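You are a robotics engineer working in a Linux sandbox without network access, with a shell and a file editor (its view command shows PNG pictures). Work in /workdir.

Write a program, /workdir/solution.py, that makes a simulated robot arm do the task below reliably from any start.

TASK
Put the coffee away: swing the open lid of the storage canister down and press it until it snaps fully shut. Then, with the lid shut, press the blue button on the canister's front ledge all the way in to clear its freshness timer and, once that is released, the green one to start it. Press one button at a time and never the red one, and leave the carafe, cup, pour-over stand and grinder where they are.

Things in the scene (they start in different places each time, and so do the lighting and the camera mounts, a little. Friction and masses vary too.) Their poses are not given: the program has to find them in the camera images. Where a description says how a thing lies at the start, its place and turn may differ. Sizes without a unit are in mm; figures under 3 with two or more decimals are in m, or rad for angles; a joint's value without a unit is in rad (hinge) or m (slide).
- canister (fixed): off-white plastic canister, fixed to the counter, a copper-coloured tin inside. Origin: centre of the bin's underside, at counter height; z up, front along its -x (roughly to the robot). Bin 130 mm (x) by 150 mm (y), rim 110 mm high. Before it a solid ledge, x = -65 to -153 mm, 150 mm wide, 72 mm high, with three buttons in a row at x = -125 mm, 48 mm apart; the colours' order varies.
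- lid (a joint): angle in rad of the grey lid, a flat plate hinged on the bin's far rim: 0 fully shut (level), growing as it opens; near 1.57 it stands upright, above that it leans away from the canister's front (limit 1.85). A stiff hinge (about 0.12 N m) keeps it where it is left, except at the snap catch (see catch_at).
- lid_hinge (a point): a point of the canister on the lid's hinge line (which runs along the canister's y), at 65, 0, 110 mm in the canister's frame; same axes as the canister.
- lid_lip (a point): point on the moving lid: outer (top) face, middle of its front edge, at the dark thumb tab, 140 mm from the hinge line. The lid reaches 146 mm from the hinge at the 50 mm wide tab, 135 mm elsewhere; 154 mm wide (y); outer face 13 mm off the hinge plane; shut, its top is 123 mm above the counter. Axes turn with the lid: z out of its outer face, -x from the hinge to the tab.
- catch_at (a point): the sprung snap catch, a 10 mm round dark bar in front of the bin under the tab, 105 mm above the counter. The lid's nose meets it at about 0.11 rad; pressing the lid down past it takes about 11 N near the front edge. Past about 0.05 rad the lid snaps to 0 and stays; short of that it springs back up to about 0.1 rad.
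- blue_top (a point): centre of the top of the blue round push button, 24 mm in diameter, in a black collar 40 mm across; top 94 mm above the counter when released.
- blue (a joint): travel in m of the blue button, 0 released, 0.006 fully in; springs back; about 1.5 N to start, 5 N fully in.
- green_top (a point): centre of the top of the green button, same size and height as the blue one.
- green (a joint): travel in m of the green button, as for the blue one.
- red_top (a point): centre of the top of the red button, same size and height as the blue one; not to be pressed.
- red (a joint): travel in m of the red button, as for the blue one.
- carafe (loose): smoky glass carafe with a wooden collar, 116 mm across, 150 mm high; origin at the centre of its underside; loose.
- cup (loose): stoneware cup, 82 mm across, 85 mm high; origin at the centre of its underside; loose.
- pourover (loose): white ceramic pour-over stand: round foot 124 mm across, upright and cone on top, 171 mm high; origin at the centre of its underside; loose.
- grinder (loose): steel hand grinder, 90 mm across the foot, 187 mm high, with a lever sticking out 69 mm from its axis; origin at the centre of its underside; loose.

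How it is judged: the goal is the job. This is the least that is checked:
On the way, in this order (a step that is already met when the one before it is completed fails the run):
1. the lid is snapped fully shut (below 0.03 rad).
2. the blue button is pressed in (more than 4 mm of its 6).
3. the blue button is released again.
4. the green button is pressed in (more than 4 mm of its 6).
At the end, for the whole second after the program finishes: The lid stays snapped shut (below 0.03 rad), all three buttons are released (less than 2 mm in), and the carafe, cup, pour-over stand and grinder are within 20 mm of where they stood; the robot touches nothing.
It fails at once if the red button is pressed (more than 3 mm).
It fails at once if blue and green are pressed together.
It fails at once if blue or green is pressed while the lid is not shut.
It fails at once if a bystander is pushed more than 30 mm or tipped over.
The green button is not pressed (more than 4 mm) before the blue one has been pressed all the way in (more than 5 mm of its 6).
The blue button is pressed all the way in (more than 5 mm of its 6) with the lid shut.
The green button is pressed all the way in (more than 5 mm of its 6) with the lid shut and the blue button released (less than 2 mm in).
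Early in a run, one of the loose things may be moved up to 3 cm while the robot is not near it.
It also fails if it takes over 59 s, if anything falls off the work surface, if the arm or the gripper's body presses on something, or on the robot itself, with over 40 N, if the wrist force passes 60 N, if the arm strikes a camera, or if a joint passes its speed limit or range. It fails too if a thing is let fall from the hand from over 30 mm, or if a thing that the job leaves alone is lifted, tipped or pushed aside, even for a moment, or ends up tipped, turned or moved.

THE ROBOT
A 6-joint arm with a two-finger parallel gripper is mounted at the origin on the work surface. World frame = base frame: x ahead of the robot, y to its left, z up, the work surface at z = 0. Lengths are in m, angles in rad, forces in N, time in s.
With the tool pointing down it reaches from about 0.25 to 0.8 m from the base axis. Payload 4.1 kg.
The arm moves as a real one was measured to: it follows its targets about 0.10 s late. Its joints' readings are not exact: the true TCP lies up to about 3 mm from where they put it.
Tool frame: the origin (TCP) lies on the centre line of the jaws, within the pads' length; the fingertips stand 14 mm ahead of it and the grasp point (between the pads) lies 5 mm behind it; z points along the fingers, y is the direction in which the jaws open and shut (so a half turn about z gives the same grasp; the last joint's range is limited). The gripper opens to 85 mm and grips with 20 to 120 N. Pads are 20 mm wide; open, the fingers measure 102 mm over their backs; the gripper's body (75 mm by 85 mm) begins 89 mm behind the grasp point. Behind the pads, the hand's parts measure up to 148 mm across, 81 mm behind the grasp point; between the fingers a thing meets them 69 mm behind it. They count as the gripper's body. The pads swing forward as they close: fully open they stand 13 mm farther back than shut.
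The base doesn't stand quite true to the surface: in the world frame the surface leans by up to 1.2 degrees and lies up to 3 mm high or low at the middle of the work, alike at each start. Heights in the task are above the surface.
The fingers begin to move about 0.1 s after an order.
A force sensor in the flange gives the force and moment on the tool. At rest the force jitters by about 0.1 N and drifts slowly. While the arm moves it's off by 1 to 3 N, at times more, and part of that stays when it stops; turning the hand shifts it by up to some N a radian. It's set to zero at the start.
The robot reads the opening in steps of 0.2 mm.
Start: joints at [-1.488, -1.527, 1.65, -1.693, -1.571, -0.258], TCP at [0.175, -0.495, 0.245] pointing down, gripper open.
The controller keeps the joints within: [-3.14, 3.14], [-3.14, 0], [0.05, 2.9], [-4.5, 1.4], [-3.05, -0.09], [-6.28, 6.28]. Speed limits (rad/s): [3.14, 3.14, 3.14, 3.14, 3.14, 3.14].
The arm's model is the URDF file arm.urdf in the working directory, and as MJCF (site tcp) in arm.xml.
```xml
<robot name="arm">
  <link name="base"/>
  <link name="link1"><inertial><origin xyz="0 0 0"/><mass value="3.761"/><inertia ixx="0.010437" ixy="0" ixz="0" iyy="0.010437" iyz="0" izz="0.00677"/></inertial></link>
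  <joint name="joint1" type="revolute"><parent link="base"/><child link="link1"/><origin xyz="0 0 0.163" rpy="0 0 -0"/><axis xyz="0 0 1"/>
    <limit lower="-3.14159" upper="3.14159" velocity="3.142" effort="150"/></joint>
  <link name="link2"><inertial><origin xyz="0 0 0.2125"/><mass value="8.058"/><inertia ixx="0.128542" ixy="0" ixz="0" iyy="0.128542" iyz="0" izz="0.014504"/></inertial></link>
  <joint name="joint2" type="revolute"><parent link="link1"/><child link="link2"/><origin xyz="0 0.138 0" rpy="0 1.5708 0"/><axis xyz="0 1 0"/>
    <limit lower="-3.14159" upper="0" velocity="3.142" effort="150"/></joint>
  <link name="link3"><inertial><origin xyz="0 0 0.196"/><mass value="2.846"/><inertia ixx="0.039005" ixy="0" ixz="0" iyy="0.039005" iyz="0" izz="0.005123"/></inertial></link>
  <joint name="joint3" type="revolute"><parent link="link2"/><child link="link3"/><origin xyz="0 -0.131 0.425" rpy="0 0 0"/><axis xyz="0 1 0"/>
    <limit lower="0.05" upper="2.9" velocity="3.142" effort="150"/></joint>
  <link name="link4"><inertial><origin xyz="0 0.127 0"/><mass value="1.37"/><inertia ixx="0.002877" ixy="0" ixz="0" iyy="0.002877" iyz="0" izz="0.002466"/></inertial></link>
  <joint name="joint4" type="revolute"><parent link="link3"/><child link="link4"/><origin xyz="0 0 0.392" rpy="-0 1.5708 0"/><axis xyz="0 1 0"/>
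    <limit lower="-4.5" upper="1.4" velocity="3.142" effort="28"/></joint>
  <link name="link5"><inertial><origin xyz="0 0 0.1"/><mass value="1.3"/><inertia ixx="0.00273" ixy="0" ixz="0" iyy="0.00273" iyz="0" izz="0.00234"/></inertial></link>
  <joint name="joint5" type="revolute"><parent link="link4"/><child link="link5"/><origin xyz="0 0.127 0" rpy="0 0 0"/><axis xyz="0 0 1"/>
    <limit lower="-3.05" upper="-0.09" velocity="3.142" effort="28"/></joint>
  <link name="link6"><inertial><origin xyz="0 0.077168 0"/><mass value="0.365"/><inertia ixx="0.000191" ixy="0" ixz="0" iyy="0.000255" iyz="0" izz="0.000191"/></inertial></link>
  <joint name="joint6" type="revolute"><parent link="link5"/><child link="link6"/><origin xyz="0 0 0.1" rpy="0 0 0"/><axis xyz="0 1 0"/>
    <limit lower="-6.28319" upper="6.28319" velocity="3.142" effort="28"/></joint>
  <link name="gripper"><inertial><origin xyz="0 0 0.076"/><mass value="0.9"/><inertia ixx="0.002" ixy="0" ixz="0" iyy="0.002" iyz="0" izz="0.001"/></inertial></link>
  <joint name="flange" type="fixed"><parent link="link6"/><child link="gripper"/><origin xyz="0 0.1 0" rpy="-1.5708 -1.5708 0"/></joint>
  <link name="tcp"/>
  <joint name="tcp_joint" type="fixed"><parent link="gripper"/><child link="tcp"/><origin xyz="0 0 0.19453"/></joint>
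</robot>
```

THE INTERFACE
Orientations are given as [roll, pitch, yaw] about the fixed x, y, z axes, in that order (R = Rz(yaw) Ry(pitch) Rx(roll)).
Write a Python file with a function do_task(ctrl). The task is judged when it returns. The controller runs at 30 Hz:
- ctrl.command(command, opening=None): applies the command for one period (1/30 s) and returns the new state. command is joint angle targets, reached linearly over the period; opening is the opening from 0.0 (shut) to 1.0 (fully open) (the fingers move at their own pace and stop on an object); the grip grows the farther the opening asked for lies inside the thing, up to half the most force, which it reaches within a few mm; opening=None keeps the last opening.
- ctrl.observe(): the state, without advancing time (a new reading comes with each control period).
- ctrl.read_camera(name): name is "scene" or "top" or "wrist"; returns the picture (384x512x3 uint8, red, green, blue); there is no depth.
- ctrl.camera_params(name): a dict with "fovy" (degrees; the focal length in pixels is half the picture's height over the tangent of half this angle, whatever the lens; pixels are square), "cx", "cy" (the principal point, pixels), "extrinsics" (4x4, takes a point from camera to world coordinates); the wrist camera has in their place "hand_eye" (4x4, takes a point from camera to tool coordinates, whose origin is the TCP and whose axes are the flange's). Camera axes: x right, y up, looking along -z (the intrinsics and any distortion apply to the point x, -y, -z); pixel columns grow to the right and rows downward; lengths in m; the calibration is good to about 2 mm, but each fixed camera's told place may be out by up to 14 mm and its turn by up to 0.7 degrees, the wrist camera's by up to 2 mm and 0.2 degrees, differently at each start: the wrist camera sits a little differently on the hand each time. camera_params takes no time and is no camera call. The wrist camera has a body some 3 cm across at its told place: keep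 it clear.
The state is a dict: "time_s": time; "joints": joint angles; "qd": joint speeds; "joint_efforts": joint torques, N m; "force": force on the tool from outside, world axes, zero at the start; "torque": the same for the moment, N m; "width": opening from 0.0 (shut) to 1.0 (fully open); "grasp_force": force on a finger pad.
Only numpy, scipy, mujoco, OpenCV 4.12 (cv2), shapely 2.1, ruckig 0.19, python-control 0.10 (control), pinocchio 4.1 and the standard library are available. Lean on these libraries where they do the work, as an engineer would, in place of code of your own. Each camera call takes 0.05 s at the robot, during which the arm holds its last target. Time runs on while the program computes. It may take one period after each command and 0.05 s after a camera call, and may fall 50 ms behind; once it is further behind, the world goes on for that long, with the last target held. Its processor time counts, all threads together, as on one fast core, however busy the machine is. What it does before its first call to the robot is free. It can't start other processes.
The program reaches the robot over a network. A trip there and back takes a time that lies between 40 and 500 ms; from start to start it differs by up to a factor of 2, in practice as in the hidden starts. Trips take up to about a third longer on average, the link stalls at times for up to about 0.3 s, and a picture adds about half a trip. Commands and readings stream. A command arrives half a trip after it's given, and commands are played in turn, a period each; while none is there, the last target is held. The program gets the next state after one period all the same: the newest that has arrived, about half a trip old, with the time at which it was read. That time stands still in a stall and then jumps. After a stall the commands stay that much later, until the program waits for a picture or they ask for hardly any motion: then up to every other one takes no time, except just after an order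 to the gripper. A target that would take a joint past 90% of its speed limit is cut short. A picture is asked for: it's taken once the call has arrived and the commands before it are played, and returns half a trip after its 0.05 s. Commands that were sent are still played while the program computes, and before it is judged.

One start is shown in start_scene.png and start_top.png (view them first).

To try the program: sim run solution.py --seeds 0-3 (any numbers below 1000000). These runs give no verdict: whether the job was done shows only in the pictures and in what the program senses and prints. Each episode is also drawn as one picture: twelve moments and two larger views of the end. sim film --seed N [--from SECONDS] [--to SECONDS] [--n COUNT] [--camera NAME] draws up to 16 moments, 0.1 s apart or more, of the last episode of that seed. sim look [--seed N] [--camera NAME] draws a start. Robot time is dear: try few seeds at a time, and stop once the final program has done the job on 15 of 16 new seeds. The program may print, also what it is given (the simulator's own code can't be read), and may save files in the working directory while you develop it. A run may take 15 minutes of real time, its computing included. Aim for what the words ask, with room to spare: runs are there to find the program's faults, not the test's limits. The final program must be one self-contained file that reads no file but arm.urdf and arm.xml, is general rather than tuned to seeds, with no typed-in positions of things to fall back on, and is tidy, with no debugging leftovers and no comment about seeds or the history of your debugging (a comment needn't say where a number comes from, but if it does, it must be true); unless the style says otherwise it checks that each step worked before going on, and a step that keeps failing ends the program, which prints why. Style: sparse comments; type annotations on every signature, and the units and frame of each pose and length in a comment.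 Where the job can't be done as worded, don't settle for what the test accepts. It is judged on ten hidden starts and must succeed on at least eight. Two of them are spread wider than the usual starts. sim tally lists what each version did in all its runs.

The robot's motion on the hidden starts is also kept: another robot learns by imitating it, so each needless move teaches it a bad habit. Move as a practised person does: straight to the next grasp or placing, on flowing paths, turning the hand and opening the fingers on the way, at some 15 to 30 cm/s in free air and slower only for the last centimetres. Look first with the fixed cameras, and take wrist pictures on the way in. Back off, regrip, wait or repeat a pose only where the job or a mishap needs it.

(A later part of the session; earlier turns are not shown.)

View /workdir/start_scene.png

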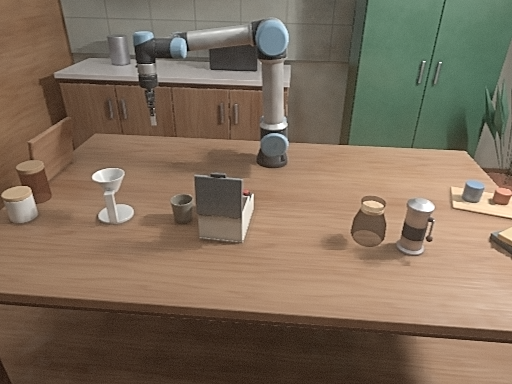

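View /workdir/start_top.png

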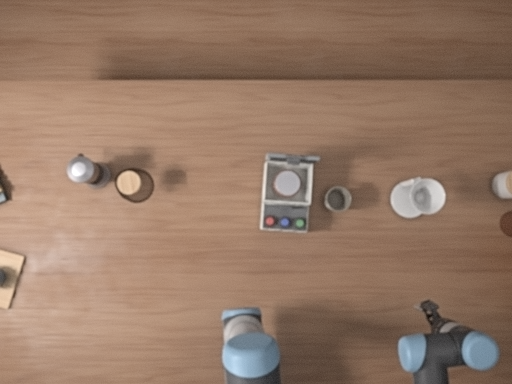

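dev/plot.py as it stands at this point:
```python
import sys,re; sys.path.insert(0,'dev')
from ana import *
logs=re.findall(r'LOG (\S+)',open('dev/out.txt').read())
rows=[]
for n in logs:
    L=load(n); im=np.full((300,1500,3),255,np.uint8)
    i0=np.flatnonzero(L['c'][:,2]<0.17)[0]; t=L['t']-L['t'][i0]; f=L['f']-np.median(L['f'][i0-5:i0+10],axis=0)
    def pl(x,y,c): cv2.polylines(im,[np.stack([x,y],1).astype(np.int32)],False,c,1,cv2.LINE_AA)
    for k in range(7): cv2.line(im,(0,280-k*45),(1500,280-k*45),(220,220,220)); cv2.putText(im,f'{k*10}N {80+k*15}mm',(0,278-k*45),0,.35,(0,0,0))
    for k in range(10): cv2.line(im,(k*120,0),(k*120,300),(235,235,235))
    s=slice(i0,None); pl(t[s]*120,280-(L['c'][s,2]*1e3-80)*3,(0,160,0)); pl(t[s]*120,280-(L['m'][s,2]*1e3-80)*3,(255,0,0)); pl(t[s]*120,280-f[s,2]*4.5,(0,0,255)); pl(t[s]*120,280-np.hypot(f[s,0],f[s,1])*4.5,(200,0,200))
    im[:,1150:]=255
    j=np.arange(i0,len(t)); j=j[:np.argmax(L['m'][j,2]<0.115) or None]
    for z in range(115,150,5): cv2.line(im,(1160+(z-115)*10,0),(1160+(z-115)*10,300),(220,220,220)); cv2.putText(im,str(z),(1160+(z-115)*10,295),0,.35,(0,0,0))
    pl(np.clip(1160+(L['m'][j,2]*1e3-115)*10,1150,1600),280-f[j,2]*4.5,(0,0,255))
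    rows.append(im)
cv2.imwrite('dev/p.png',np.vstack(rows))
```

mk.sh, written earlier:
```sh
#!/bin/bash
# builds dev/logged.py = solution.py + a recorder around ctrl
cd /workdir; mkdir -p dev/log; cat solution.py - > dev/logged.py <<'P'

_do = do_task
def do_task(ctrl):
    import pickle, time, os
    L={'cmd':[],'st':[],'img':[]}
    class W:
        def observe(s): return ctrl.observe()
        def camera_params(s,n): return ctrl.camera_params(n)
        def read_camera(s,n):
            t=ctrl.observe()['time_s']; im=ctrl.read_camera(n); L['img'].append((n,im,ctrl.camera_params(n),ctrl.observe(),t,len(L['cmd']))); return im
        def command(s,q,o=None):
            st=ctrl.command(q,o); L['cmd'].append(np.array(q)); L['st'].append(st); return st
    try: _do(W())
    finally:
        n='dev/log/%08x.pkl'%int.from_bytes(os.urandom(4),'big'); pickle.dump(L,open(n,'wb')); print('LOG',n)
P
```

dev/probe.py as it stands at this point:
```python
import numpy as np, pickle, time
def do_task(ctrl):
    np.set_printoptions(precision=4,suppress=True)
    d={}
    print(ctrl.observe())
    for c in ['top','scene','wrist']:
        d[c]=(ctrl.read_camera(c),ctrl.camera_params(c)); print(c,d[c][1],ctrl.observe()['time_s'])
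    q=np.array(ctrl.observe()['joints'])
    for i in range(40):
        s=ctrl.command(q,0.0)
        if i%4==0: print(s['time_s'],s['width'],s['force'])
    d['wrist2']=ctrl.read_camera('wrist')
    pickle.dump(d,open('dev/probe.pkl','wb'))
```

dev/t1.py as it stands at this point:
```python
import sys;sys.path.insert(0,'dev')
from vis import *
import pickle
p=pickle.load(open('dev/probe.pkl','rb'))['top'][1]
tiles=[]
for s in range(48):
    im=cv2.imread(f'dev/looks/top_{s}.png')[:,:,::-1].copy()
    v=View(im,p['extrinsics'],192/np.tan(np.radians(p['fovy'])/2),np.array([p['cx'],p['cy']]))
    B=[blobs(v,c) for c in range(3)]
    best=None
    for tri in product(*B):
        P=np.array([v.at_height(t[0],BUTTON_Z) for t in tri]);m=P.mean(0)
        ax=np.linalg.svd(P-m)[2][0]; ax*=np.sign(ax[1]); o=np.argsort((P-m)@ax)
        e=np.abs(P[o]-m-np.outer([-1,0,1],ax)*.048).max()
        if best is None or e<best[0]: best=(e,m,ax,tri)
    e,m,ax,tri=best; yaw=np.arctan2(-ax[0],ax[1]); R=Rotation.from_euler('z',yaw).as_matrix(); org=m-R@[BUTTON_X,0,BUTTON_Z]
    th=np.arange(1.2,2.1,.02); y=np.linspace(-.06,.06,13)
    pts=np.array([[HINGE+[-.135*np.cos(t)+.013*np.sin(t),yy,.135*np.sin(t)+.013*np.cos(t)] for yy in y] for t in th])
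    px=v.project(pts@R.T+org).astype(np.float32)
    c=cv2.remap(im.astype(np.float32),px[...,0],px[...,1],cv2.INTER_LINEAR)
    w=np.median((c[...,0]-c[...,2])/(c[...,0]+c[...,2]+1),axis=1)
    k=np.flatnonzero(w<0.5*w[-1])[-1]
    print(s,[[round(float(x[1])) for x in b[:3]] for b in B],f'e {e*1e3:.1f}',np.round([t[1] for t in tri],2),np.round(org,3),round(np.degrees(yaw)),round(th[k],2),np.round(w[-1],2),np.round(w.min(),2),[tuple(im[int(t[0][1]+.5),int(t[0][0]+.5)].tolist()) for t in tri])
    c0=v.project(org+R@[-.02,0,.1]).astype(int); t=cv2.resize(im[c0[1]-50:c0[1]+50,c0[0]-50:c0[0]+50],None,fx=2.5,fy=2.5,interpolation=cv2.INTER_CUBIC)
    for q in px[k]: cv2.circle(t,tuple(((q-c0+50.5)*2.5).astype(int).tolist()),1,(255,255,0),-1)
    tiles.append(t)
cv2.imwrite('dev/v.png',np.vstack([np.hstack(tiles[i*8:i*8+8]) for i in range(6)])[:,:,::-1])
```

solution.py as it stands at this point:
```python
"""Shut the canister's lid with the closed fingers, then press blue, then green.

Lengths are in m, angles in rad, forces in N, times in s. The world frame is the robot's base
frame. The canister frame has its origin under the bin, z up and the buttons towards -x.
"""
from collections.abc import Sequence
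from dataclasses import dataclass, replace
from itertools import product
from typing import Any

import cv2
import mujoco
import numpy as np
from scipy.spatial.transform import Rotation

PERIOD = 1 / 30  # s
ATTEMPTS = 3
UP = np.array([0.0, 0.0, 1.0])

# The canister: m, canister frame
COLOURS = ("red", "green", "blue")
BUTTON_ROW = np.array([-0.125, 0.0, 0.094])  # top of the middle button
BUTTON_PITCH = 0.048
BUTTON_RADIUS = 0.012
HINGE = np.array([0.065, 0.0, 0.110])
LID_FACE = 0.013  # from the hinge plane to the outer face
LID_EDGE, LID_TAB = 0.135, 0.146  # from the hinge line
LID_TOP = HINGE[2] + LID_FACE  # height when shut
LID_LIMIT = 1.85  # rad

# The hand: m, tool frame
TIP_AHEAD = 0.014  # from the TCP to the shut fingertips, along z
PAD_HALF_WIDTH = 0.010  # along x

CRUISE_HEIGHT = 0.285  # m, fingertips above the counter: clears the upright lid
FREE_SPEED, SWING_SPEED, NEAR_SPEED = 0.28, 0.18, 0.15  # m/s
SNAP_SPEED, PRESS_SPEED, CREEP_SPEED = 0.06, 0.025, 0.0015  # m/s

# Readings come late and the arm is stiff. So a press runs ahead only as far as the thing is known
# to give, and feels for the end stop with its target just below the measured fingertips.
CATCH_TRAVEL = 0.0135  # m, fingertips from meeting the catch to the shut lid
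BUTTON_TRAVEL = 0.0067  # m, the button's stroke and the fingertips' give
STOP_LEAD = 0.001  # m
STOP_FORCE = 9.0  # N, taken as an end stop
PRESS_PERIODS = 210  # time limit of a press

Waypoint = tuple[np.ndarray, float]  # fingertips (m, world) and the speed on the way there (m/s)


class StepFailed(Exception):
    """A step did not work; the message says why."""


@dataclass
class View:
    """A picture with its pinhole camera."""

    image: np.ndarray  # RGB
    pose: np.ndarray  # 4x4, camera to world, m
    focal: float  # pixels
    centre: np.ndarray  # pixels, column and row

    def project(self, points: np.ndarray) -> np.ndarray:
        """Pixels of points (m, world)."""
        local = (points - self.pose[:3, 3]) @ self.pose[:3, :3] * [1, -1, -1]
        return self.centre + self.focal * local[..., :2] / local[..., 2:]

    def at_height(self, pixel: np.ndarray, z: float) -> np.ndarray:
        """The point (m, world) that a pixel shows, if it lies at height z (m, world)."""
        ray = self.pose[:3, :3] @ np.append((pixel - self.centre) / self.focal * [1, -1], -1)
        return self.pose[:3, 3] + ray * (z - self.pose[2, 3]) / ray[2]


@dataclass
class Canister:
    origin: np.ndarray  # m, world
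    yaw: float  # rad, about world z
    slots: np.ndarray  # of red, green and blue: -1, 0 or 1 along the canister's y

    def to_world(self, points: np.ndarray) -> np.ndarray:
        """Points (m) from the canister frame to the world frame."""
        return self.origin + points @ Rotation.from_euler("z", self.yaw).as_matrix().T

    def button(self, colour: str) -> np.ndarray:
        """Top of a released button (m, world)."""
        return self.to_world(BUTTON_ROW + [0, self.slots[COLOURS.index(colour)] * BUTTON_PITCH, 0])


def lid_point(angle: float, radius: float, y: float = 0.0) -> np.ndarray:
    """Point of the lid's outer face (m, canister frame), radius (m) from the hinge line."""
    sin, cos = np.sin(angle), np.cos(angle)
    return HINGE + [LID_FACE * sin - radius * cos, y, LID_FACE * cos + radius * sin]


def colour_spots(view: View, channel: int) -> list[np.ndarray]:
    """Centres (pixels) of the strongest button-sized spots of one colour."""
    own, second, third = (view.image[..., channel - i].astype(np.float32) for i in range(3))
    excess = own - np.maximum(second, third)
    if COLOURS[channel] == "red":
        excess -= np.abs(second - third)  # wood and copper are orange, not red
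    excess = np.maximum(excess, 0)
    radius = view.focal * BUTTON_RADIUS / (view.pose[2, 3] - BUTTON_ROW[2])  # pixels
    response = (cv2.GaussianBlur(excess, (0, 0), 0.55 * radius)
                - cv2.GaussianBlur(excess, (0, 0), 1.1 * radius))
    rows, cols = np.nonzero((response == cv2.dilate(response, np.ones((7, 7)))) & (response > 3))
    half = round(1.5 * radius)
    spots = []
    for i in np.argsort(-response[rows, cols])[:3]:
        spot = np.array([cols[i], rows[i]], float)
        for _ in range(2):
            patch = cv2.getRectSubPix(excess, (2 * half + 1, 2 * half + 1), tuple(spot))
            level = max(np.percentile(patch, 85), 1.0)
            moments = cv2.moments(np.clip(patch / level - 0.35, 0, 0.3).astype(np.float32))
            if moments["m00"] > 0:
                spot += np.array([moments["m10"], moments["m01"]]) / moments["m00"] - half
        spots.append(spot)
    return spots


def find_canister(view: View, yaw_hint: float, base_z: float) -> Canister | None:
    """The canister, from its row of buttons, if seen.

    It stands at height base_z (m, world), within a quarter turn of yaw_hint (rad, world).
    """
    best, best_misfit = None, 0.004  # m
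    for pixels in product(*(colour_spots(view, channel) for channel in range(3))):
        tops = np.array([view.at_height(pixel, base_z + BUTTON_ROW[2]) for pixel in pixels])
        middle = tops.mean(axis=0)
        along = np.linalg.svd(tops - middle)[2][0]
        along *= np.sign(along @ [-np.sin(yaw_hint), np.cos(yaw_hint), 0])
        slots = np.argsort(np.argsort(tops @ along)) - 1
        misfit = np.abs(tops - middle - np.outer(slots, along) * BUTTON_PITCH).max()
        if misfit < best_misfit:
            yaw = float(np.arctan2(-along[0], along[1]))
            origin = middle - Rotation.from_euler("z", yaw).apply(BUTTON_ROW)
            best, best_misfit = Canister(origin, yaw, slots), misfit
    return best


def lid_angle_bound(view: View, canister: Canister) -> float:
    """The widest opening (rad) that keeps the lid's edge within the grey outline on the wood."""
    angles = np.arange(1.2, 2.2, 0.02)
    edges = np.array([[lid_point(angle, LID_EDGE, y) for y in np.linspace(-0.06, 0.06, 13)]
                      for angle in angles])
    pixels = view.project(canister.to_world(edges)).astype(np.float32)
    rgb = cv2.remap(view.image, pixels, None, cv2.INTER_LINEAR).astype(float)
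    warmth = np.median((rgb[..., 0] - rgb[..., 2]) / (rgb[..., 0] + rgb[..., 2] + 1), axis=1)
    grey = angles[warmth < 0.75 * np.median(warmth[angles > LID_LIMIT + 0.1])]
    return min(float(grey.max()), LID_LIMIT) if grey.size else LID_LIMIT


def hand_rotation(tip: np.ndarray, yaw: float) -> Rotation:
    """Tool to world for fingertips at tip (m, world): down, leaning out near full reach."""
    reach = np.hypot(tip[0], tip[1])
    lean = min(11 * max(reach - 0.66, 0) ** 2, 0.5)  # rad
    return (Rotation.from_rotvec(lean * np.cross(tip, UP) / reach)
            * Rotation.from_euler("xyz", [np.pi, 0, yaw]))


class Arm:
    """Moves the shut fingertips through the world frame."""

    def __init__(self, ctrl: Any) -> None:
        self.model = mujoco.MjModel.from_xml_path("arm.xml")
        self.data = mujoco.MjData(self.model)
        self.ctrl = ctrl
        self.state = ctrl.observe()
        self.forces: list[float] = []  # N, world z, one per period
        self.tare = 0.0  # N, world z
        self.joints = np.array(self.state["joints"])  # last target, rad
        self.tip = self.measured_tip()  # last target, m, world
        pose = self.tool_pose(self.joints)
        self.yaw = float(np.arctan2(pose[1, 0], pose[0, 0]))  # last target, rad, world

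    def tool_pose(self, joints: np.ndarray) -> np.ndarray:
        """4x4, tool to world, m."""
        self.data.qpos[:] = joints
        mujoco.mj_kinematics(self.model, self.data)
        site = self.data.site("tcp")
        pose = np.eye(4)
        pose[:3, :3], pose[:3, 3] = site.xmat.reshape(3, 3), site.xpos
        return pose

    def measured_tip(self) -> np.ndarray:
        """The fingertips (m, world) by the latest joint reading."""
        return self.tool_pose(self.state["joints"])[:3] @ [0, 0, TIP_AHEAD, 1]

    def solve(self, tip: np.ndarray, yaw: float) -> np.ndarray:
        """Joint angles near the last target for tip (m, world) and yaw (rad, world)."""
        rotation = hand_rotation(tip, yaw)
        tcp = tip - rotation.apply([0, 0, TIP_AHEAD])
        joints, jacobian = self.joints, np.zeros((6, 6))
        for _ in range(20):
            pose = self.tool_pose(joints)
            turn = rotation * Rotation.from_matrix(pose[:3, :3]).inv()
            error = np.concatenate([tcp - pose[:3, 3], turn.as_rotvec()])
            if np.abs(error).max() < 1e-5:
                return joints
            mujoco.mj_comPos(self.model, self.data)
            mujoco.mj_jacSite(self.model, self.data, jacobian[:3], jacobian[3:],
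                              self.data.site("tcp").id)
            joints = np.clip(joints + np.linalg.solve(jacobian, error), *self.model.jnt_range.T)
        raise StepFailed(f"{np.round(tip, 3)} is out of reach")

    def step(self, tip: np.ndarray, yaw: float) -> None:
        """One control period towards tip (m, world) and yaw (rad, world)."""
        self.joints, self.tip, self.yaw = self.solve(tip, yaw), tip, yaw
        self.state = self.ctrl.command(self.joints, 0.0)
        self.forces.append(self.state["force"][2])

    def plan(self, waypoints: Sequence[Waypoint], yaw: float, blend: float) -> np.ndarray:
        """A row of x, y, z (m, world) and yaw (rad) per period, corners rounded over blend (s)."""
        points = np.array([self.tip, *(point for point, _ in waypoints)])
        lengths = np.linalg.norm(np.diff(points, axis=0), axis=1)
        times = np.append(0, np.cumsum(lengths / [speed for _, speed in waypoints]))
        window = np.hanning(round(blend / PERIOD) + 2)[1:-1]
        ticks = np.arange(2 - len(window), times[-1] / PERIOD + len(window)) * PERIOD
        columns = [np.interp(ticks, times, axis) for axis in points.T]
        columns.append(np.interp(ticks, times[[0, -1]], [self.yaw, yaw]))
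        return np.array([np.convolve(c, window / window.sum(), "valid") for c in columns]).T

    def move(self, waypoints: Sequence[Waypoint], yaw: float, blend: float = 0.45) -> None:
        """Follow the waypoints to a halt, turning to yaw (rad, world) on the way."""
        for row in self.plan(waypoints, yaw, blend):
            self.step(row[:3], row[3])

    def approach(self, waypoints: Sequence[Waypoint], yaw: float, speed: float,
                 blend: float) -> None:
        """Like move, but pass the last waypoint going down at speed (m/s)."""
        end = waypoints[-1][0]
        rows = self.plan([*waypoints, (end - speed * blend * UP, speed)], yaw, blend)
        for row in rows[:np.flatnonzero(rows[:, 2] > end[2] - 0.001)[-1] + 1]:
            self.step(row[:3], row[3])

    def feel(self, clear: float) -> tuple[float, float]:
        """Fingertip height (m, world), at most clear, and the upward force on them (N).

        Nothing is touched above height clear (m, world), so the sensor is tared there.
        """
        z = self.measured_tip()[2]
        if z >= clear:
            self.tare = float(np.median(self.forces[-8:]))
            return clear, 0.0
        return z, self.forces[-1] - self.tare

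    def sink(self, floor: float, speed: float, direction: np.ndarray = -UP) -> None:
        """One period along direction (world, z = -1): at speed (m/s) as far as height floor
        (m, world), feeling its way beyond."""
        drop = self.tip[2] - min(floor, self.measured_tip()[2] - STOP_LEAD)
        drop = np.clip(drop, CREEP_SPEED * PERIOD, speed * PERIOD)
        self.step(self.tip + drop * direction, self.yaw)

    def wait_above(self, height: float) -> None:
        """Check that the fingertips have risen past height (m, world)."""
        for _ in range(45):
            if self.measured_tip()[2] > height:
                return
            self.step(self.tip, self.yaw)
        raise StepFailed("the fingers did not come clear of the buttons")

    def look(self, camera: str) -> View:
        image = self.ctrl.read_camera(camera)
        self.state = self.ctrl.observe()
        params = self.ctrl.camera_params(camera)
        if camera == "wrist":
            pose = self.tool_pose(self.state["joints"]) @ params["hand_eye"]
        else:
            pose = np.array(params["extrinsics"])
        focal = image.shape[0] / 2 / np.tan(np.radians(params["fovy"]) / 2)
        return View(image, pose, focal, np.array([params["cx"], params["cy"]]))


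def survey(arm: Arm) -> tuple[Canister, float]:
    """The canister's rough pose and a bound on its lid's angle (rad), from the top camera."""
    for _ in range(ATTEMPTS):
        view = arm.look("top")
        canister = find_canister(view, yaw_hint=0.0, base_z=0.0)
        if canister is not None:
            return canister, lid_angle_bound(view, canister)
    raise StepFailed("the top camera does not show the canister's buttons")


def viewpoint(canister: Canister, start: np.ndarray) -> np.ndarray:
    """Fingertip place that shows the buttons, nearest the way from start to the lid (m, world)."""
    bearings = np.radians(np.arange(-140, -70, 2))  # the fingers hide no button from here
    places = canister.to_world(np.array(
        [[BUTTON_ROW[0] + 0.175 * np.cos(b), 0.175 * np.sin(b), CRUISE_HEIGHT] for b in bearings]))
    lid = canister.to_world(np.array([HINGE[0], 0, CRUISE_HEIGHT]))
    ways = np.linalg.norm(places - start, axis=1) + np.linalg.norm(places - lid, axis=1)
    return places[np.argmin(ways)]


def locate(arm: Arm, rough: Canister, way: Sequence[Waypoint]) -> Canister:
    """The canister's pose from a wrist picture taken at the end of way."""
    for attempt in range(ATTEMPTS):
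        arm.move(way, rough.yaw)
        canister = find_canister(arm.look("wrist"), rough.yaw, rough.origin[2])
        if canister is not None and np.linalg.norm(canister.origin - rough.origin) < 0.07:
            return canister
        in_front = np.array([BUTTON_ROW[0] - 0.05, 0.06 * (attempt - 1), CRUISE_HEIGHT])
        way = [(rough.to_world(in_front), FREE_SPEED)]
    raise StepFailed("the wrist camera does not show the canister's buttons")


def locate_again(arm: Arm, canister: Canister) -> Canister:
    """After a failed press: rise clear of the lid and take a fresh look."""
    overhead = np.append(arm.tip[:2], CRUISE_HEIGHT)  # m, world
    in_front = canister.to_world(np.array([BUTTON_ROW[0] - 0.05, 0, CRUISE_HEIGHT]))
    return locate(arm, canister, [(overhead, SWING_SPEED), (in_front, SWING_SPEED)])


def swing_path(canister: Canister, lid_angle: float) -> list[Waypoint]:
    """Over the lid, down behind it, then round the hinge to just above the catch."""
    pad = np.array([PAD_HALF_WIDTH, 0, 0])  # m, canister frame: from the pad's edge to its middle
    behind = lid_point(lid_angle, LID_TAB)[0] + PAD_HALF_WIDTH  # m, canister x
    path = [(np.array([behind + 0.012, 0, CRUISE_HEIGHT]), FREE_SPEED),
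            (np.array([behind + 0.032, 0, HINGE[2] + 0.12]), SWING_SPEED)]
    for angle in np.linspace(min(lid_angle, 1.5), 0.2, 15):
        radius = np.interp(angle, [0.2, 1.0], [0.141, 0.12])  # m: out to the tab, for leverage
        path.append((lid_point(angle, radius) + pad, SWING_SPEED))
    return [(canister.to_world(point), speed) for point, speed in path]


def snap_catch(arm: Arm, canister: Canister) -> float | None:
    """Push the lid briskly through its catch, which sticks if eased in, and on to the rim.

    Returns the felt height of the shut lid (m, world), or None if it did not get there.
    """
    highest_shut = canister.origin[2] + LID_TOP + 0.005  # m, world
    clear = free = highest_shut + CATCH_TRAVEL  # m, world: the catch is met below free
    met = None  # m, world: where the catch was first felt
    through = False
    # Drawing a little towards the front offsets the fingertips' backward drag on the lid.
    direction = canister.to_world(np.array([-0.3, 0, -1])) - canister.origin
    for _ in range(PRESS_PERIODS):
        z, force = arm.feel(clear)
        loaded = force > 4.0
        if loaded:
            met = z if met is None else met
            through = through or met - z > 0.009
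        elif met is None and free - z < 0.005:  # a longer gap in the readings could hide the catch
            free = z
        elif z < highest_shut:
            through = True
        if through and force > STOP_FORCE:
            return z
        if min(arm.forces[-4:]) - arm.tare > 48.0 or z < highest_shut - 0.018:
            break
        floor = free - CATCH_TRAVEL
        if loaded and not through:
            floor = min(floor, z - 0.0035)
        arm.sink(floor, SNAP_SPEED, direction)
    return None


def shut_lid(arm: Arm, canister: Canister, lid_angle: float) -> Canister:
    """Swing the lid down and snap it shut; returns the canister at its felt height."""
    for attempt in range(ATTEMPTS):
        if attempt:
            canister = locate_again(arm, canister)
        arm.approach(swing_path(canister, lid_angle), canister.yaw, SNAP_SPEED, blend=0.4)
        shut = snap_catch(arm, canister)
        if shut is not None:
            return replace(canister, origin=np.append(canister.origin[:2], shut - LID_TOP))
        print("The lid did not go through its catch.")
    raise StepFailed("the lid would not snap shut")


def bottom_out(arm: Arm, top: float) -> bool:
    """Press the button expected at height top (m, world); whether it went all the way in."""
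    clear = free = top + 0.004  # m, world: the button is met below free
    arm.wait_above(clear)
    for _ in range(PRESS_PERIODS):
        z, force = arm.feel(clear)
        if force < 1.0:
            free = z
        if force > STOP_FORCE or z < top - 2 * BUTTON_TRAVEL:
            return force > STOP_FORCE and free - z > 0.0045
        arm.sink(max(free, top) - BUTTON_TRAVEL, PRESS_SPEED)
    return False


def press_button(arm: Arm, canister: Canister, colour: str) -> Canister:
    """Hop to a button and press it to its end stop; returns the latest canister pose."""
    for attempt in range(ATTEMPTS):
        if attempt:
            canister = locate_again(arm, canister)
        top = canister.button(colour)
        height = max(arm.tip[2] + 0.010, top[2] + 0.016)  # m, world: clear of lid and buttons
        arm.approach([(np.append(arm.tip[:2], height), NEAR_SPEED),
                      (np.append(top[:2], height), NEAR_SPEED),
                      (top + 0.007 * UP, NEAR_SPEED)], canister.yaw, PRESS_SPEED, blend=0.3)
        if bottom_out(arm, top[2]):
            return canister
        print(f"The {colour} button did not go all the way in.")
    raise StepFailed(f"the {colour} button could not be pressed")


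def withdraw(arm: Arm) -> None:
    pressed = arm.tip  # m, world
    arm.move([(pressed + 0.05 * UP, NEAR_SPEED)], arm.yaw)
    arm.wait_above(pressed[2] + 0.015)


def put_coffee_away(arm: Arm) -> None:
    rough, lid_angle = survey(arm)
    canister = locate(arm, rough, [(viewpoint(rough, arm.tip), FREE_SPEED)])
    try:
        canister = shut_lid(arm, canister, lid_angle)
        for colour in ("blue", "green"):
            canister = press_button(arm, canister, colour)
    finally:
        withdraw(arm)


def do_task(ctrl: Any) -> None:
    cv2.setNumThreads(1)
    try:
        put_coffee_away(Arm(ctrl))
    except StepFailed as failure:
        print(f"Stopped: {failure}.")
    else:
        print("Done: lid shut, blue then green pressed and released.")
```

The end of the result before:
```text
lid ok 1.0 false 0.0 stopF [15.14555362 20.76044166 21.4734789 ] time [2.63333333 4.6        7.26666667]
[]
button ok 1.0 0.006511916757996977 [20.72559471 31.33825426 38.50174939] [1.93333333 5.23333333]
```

```bash
cd /workdir; sed -i 's/PRESS_PERIODS = 210/PRESS_PERIODS = 270/' solution.py; dev/mk.sh; sim run dev/logged.py --seeds 14,47,34,40 | tee dev/out.txt; python dev/plot.py
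```

View /workdir/dev/p.png

```text
seed 14: ran (11.92 s)
  peaks (forces smoothed over 0.04 s; joint_speed as a share of its limit): {'wrist_N': 29.77, 'joint_speed': 0.23}
  printed:
    Done: lid shut, blue then green pressed and released.
    LOG dev/log/bf29e500.pkl
seed 47: ran (12.88 s)
  peaks (forces smoothed over 0.04 s; joint_speed as a share of its limit): {'wrist_N': 30.31, 'joint_speed': 0.31}
  printed:
    Done: lid shut, blue then green pressed and released.
    LOG dev/log/e8b51dd9.pkl
seed 34: ran (12.03 s)
  peaks (forces smoothed over 0.04 s; joint_speed as a share of its limit): {'wrist_N': 21.12, 'joint_speed': 0.23}
  printed:
    Done: lid shut, blue then green pressed and released.
    LOG dev/log/90b07287.pkl
seed 40: ran (11.97 s)
  peaks (forces smoothed over 0.04 s; joint_speed as a share of its limit): {'wrist_N': 19.18, 'joint_speed': 0.29}
  printed:
    Done: lid shut, blue then green pressed and released.
    LOG dev/log/7552eaa2.pkl
seed 14 drawn, picture: /workdir/pics/film_18_14.png
seed 34 drawn, picture: /workdir/pics/film_18_34.png
seed 40 drawn, picture: /workdir/pics/film_18_40.png
seed 47 drawn, picture: /workdir/pics/film_18_47.png
4 run
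```

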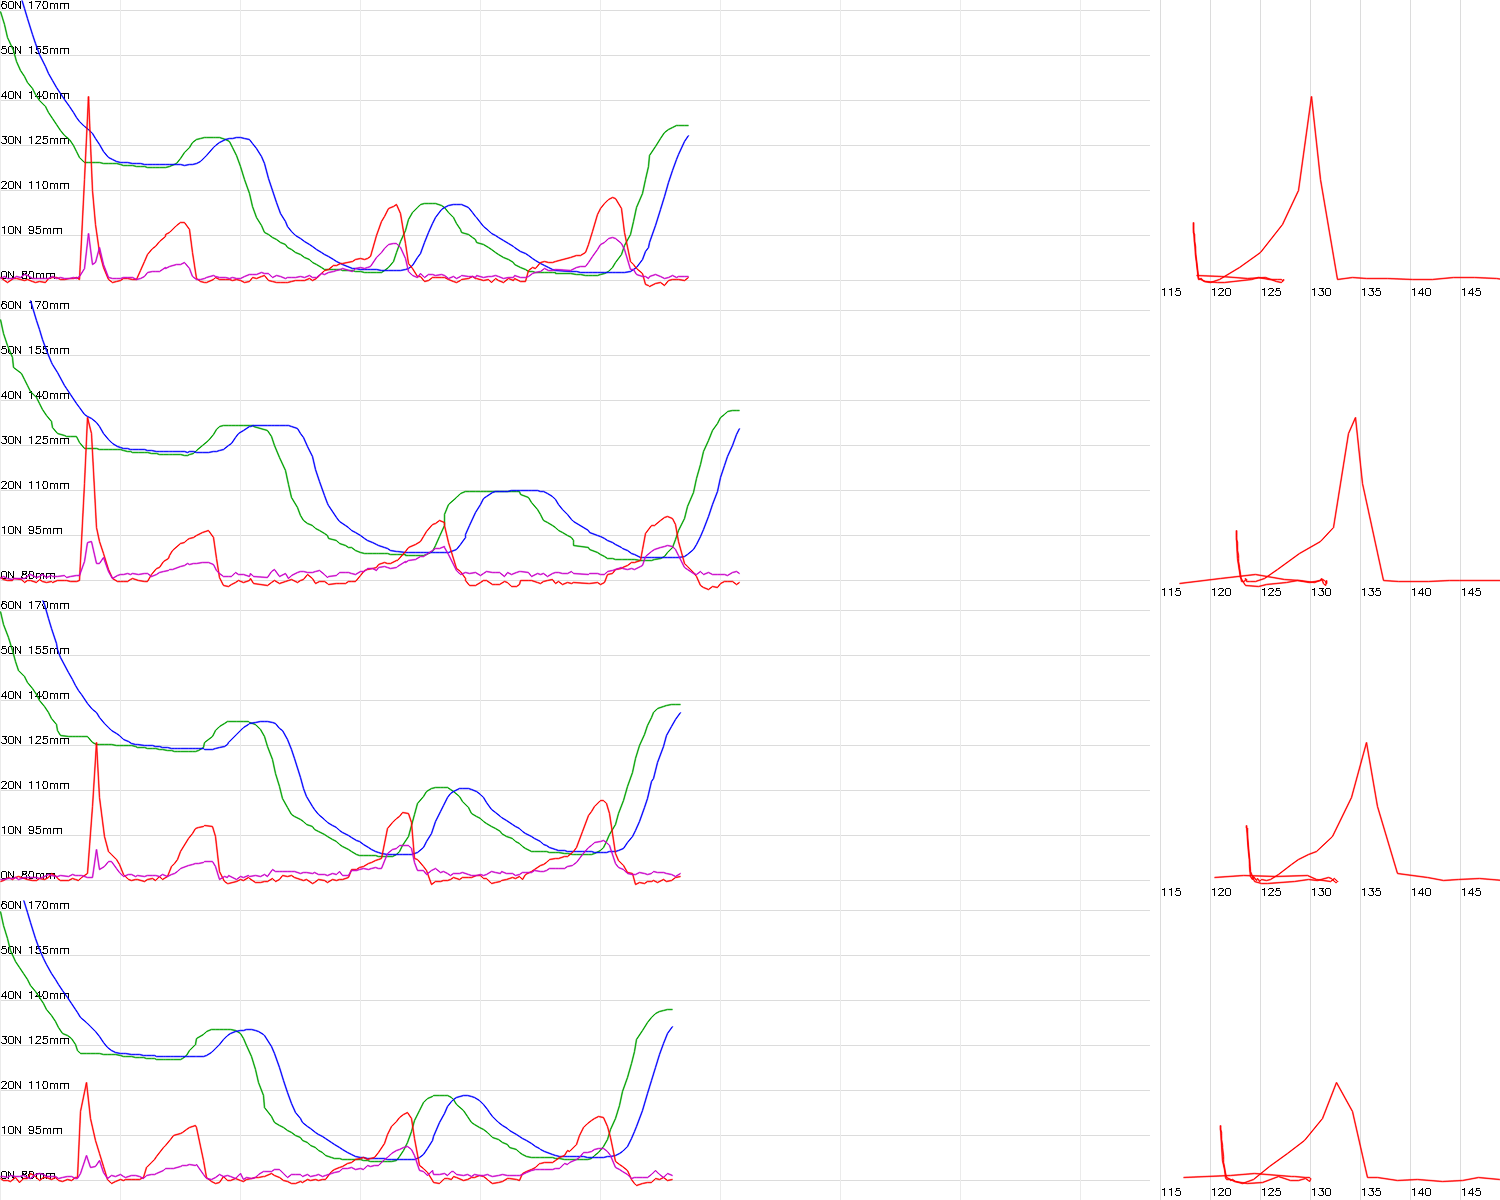

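```bash
cd /workdir; sed -n '1,50p;195,400p' solution.py; awk 'length>100' solution.py; for s in $(seq 48 147); do p=$(sim look --seed $s --camera top | awk '{print $2}'); mv $p dev/looks/top_$s.png; done
cat > dev/t2.py <<'E'
import sys;sys.path.insert(0,'.')
import solution as S, numpy as np, cv2, pickle
p=pickle.load(open('dev/probe.pkl','rb'))['top'][1]; R=[];tiles=[]
for s in range(148):
    im=cv2.imread(f'dev/looks/top_{s}.png')[:,:,::-1].copy()
    v=S.View(im,p['extrinsics'],192/np.tan(np.radians(p['fovy'])/2),np.array([p['cx'],p['cy']]))
    c=S.find_canister(v,0,0)
    if c is None: print('none',s); continue
    th=S.lid_angle_bound(v,c); R.append([*c.origin[:2],c.yaw,th])
    if s>=48:
        for y in np.linspace(-.06,.06,5): cv2.circle(im,tuple(np.round(v.project(c.to_world(S.lid_point(th,.135,y)))).astype(int).tolist()),1,(255,255,0),-1)
        for y in (-.113,.113): cv2.circle(im,tuple(np.round(v.project(c.to_world(np.array([-.125,y,.17])))).astype(int).tolist()),2,(255,0,255),-1)
        u=v.project(c.to_world(np.array([-.03,0,.1]))).astype(int); tiles.append(im[u[1]-70:u[1]+70,u[0]-100:u[0]+100])
R=np.array(R);print(len(R),R.min(0),R.max(0))
cv2.imwrite('dev/v.png',np.vstack([np.hstack(tiles[i*10:i*10+10]) for i in range(10)])[:,:,::-1])
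E
python dev/t2.py
```

View /workdir/dev/v.png

```text
"""Shut the canister's lid with the closed fingers, then press blue, then green.

Lengths are in m, angles in rad, forces in N, times in s. The world frame is the robot's base
frame. The canister frame has its origin under the bin, z up and the buttons towards -x.
"""
from collections.abc import Sequence
from dataclasses import dataclass, replace
from itertools import product
from typing import Any

import cv2
import mujoco
import numpy as np
from scipy.spatial.transform import Rotation

PERIOD = 1 / 30  # s
ATTEMPTS = 3
UP = np.array([0.0, 0.0, 1.0])

# The canister: m, canister frame
COLOURS = ("red", "green", "blue")
BUTTON_ROW = np.array([-0.125, 0.0, 0.094])  # top of the middle button
BUTTON_PITCH = 0.048
BUTTON_RADIUS = 0.012
HINGE = np.array([0.065, 0.0, 0.110])
LID_FACE = 0.013  # from the hinge plane to the outer face
LID_EDGE, LID_TAB = 0.135, 0.146  # from the hinge line
LID_TOP = HINGE[2] + LID_FACE  # height when shut
LID_LIMIT = 1.85  # rad

# The hand: m, tool frame
TIP_AHEAD = 0.014  # from the TCP to the shut fingertips, along z
PAD_HALF_WIDTH = 0.010  # along x

CRUISE_HEIGHT = 0.285  # m, fingertips above the counter: clears the upright lid
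FREE_SPEED, SWING_SPEED, NEAR_SPEED = 0.28, 0.18, 0.15  # m/s
SNAP_SPEED, PRESS_SPEED, CREEP_SPEED = 0.06, 0.025, 0.0015  # m/s

# Readings come late and the arm is stiff. So a press runs ahead only as far as the thing is known
# to give, and feels for the end stop with its target just below the measured fingertips.
CATCH_TRAVEL = 0.0135  # m, fingertips from meeting the catch to the shut lid
BUTTON_TRAVEL = 0.0067  # m, the button's stroke and the fingertips' give
STOP_LEAD = 0.001  # m
STOP_FORCE = 9.0  # N, taken as an end stop
PRESS_PERIODS = 270  # time limit of a press

Waypoint = tuple[np.ndarray, float]  # fingertips (m, world) and the speed on the way there (m/s)


class StepFailed(Exception):
            turn = rotation * Rotation.from_matrix(pose[:3, :3]).inv()
            error = np.concatenate([tcp - pose[:3, 3], turn.as_rotvec()])
            if np.abs(error).max() < 1e-5:
                return joints
            mujoco.mj_comPos(self.model, self.data)
            mujoco.mj_jacSite(self.model, self.data, jacobian[:3], jacobian[3:],
                              self.data.site("tcp").id)
            joints = np.clip(joints + np.linalg.solve(jacobian, error), *self.model.jnt_range.T)
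        raise StepFailed(f"{np.round(tip, 3)} is out of reach")

    def step(self, tip: np.ndarray, yaw: float) -> None:
        """One control period towards tip (m, world) and yaw (rad, world)."""
        self.joints, self.tip, self.yaw = self.solve(tip, yaw), tip, yaw
        self.state = self.ctrl.command(self.joints, 0.0)
        self.forces.append(self.state["force"][2])

    def plan(self, waypoints: Sequence[Waypoint], yaw: float, blend: float) -> np.ndarray:
        """A row of x, y, z (m, world) and yaw (rad) per period, corners rounded over blend (s)."""
        points = np.array([self.tip, *(point for point, _ in waypoints)])
        lengths = np.linalg.norm(np.diff(points, axis=0), axis=1)
        times = np.append(0, np.cumsum(lengths / [speed for _, speed in waypoints]))
        window = np.hanning(round(blend / PERIOD) + 2)[1:-1]
        ticks = np.arange(2 - len(window), times[-1] / PERIOD + len(window)) * PERIOD
        columns = [np.interp(ticks, times, axis) for axis in points.T]
        columns.append(np.interp(ticks, times[[0, -1]], [self.yaw, yaw]))
        return np.array([np.convolve(c, window / window.sum(), "valid") for c in columns]).T

    def move(self, waypoints: Sequence[Waypoint], yaw: float, blend: float = 0.45) -> None:
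        """Follow the waypoints to a halt, turning to yaw (rad, world) on the way."""
        for row in self.plan(waypoints, yaw, blend):
            self.step(row[:3], row[3])

    def approach(self, waypoints: Sequence[Waypoint], yaw: float, speed: float,
                 blend: float) -> None:
        """Like move, but pass the last waypoint going down at speed (m/s)."""
        end = waypoints[-1][0]
        rows = self.plan([*waypoints, (end - speed * blend * UP, speed)], yaw, blend)
        for row in rows[:np.flatnonzero(rows[:, 2] > end[2] - 0.001)[-1] + 1]:
            self.step(row[:3], row[3])

    def feel(self, clear: float) -> tuple[float, float]:
        """Fingertip height (m, world), at most clear, and the upward force on them (N).

        Nothing is touched above height clear (m, world), so the sensor is tared there.
        """
        z = self.measured_tip()[2]
        if z >= clear:
            self.tare = float(np.median(self.forces[-8:]))
            return clear, 0.0
        return z, self.forces[-1] - self.tare

    def sink(self, floor: float, speed: float, direction: np.ndarray = -UP) -> None:
        """One period along direction (world, z = -1): at speed (m/s) as far as height floor
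        (m, world), feeling its way beyond."""
        drop = self.tip[2] - min(floor, self.measured_tip()[2] - STOP_LEAD)
        drop = np.clip(drop, CREEP_SPEED * PERIOD, speed * PERIOD)
        self.step(self.tip + drop * direction, self.yaw)

    def wait_above(self, height: float) -> None:
        """Check that the fingertips have risen past height (m, world)."""
        for _ in range(45):
            if self.measured_tip()[2] > height:
                return
            self.step(self.tip, self.yaw)
        raise StepFailed("the fingers did not come clear of the buttons")

    def look(self, camera: str) -> View:
        image = self.ctrl.read_camera(camera)
        self.state = self.ctrl.observe()
        params = self.ctrl.camera_params(camera)
        if camera == "wrist":
            pose = self.tool_pose(self.state["joints"]) @ params["hand_eye"]
        else:
            pose = np.array(params["extrinsics"])
        focal = image.shape[0] / 2 / np.tan(np.radians(params["fovy"]) / 2)
        return View(image, pose, focal, np.array([params["cx"], params["cy"]]))


def survey(arm: Arm) -> tuple[Canister, float]:
    """The canister's rough pose and a bound on its lid's angle (rad), from the top camera."""
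    for _ in range(ATTEMPTS):
        view = arm.look("top")
        canister = find_canister(view, yaw_hint=0.0, base_z=0.0)
        if canister is not None:
            return canister, lid_angle_bound(view, canister)
    raise StepFailed("the top camera does not show the canister's buttons")


def viewpoint(canister: Canister, start: np.ndarray) -> np.ndarray:
    """Fingertip place that shows the buttons, nearest the way from start to the lid (m, world)."""
    bearings = np.radians(np.arange(-140, -70, 2))  # the fingers hide no button from here
    places = canister.to_world(np.array(
        [[BUTTON_ROW[0] + 0.175 * np.cos(b), 0.175 * np.sin(b), CRUISE_HEIGHT] for b in bearings]))
    lid = canister.to_world(np.array([HINGE[0], 0, CRUISE_HEIGHT]))
    ways = np.linalg.norm(places - start, axis=1) + np.linalg.norm(places - lid, axis=1)
    return places[np.argmin(ways)]


def locate(arm: Arm, rough: Canister, way: Sequence[Waypoint]) -> Canister:
    """The canister's pose from a wrist picture taken at the end of way."""
    for attempt in range(ATTEMPTS):
        arm.move(way, rough.yaw)
        canister = find_canister(arm.look("wrist"), rough.yaw, rough.origin[2])
        if canister is not None and np.linalg.norm(canister.origin - rough.origin) < 0.07:
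            return canister
        in_front = np.array([BUTTON_ROW[0] - 0.05, 0.06 * (attempt - 1), CRUISE_HEIGHT])
        way = [(rough.to_world(in_front), FREE_SPEED)]
    raise StepFailed("the wrist camera does not show the canister's buttons")


def locate_again(arm: Arm, canister: Canister) -> Canister:
    """After a failed press: rise clear of the lid and take a fresh look."""
    overhead = np.append(arm.tip[:2], CRUISE_HEIGHT)  # m, world
    in_front = canister.to_world(np.array([BUTTON_ROW[0] - 0.05, 0, CRUISE_HEIGHT]))
    return locate(arm, canister, [(overhead, SWING_SPEED), (in_front, SWING_SPEED)])


def swing_path(canister: Canister, lid_angle: float) -> list[Waypoint]:
    """Over the lid, down behind it, then round the hinge to just above the catch."""
    pad = np.array([PAD_HALF_WIDTH, 0, 0])  # m, canister frame: from the pad's edge to its middle
    behind = lid_point(lid_angle, LID_TAB)[0] + PAD_HALF_WIDTH  # m, canister x
    path = [(np.array([behind + 0.012, 0, CRUISE_HEIGHT]), FREE_SPEED),
            (np.array([behind + 0.032, 0, HINGE[2] + 0.12]), SWING_SPEED)]
    for angle in np.linspace(min(lid_angle, 1.5), 0.2, 15):
        radius = np.interp(angle, [0.2, 1.0], [0.141, 0.12])  # m: out to the tab, for leverage
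        path.append((lid_point(angle, radius) + pad, SWING_SPEED))
    return [(canister.to_world(point), speed) for point, speed in path]


def snap_catch(arm: Arm, canister: Canister) -> float | None:
    """Push the lid briskly through its catch, which sticks if eased in, and on to the rim.

    Returns the felt height of the shut lid (m, world), or None if it did not get there.
    """
    highest_shut = canister.origin[2] + LID_TOP + 0.005  # m, world
    clear = free = highest_shut + CATCH_TRAVEL  # m, world: the catch is met below free
    met = None  # m, world: where the catch was first felt
    through = False
    # Drawing a little towards the front offsets the fingertips' backward drag on the lid.
    direction = canister.to_world(np.array([-0.3, 0, -1])) - canister.origin
    for _ in range(PRESS_PERIODS):
        z, force = arm.feel(clear)
        loaded = force > 4.0
        if loaded:
            met = z if met is None else met
            through = through or met - z > 0.009
        elif met is None and free - z < 0.005:  # a longer gap in the readings could hide the catch
            free = z
        elif z < highest_shut:
            through = True
        if through and force > STOP_FORCE:
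            return z
        if min(arm.forces[-4:]) - arm.tare > 48.0 or z < highest_shut - 0.018:
            break
        floor = free - CATCH_TRAVEL
        if loaded and not through:
            floor = min(floor, z - 0.0035)
        arm.sink(floor, SNAP_SPEED, direction)
    return None


def shut_lid(arm: Arm, canister: Canister, lid_angle: float) -> Canister:
    """Swing the lid down and snap it shut; returns the canister at its felt height."""
    for attempt in range(ATTEMPTS):
        if attempt:
            canister = locate_again(arm, canister)
        arm.approach(swing_path(canister, lid_angle), canister.yaw, SNAP_SPEED, blend=0.4)
        shut = snap_catch(arm, canister)
        if shut is not None:
            return replace(canister, origin=np.append(canister.origin[:2], shut - LID_TOP))
        print("The lid did not go through its catch.")
    raise StepFailed("the lid would not snap shut")


def bottom_out(arm: Arm, top: float) -> bool:
    """Press the button expected at height top (m, world); whether it went all the way in."""
    clear = free = top + 0.004  # m, world: the button is met below free
    arm.wait_above(clear)
    for _ in range(PRESS_PERIODS):
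        z, force = arm.feel(clear)
        if force < 1.0:
            free = z
        if force > STOP_FORCE or z < top - 2 * BUTTON_TRAVEL:
            return force > STOP_FORCE and free - z > 0.0045
        arm.sink(max(free, top) - BUTTON_TRAVEL, PRESS_SPEED)
    return False


def press_button(arm: Arm, canister: Canister, colour: str) -> Canister:
    """Hop to a button and press it to its end stop; returns the latest canister pose."""
    for attempt in range(ATTEMPTS):
        if attempt:
            canister = locate_again(arm, canister)
        top = canister.button(colour)
        height = max(arm.tip[2] + 0.010, top[2] + 0.016)  # m, world: clear of lid and buttons
        arm.approach([(np.append(arm.tip[:2], height), NEAR_SPEED),
                      (np.append(top[:2], height), NEAR_SPEED),
                      (top + 0.007 * UP, NEAR_SPEED)], canister.yaw, PRESS_SPEED, blend=0.3)
        if bottom_out(arm, top[2]):
            return canister
        print(f"The {colour} button did not go all the way in.")
    raise StepFailed(f"the {colour} button could not be pressed")


def withdraw(arm: Arm) -> None:
    pressed = arm.tip  # m, world
148 [ 0.53775096 -0.22126464 -0.8987552   1.26      ] [0.67849127 0.22487798 0.85176318 1.74      ]
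```

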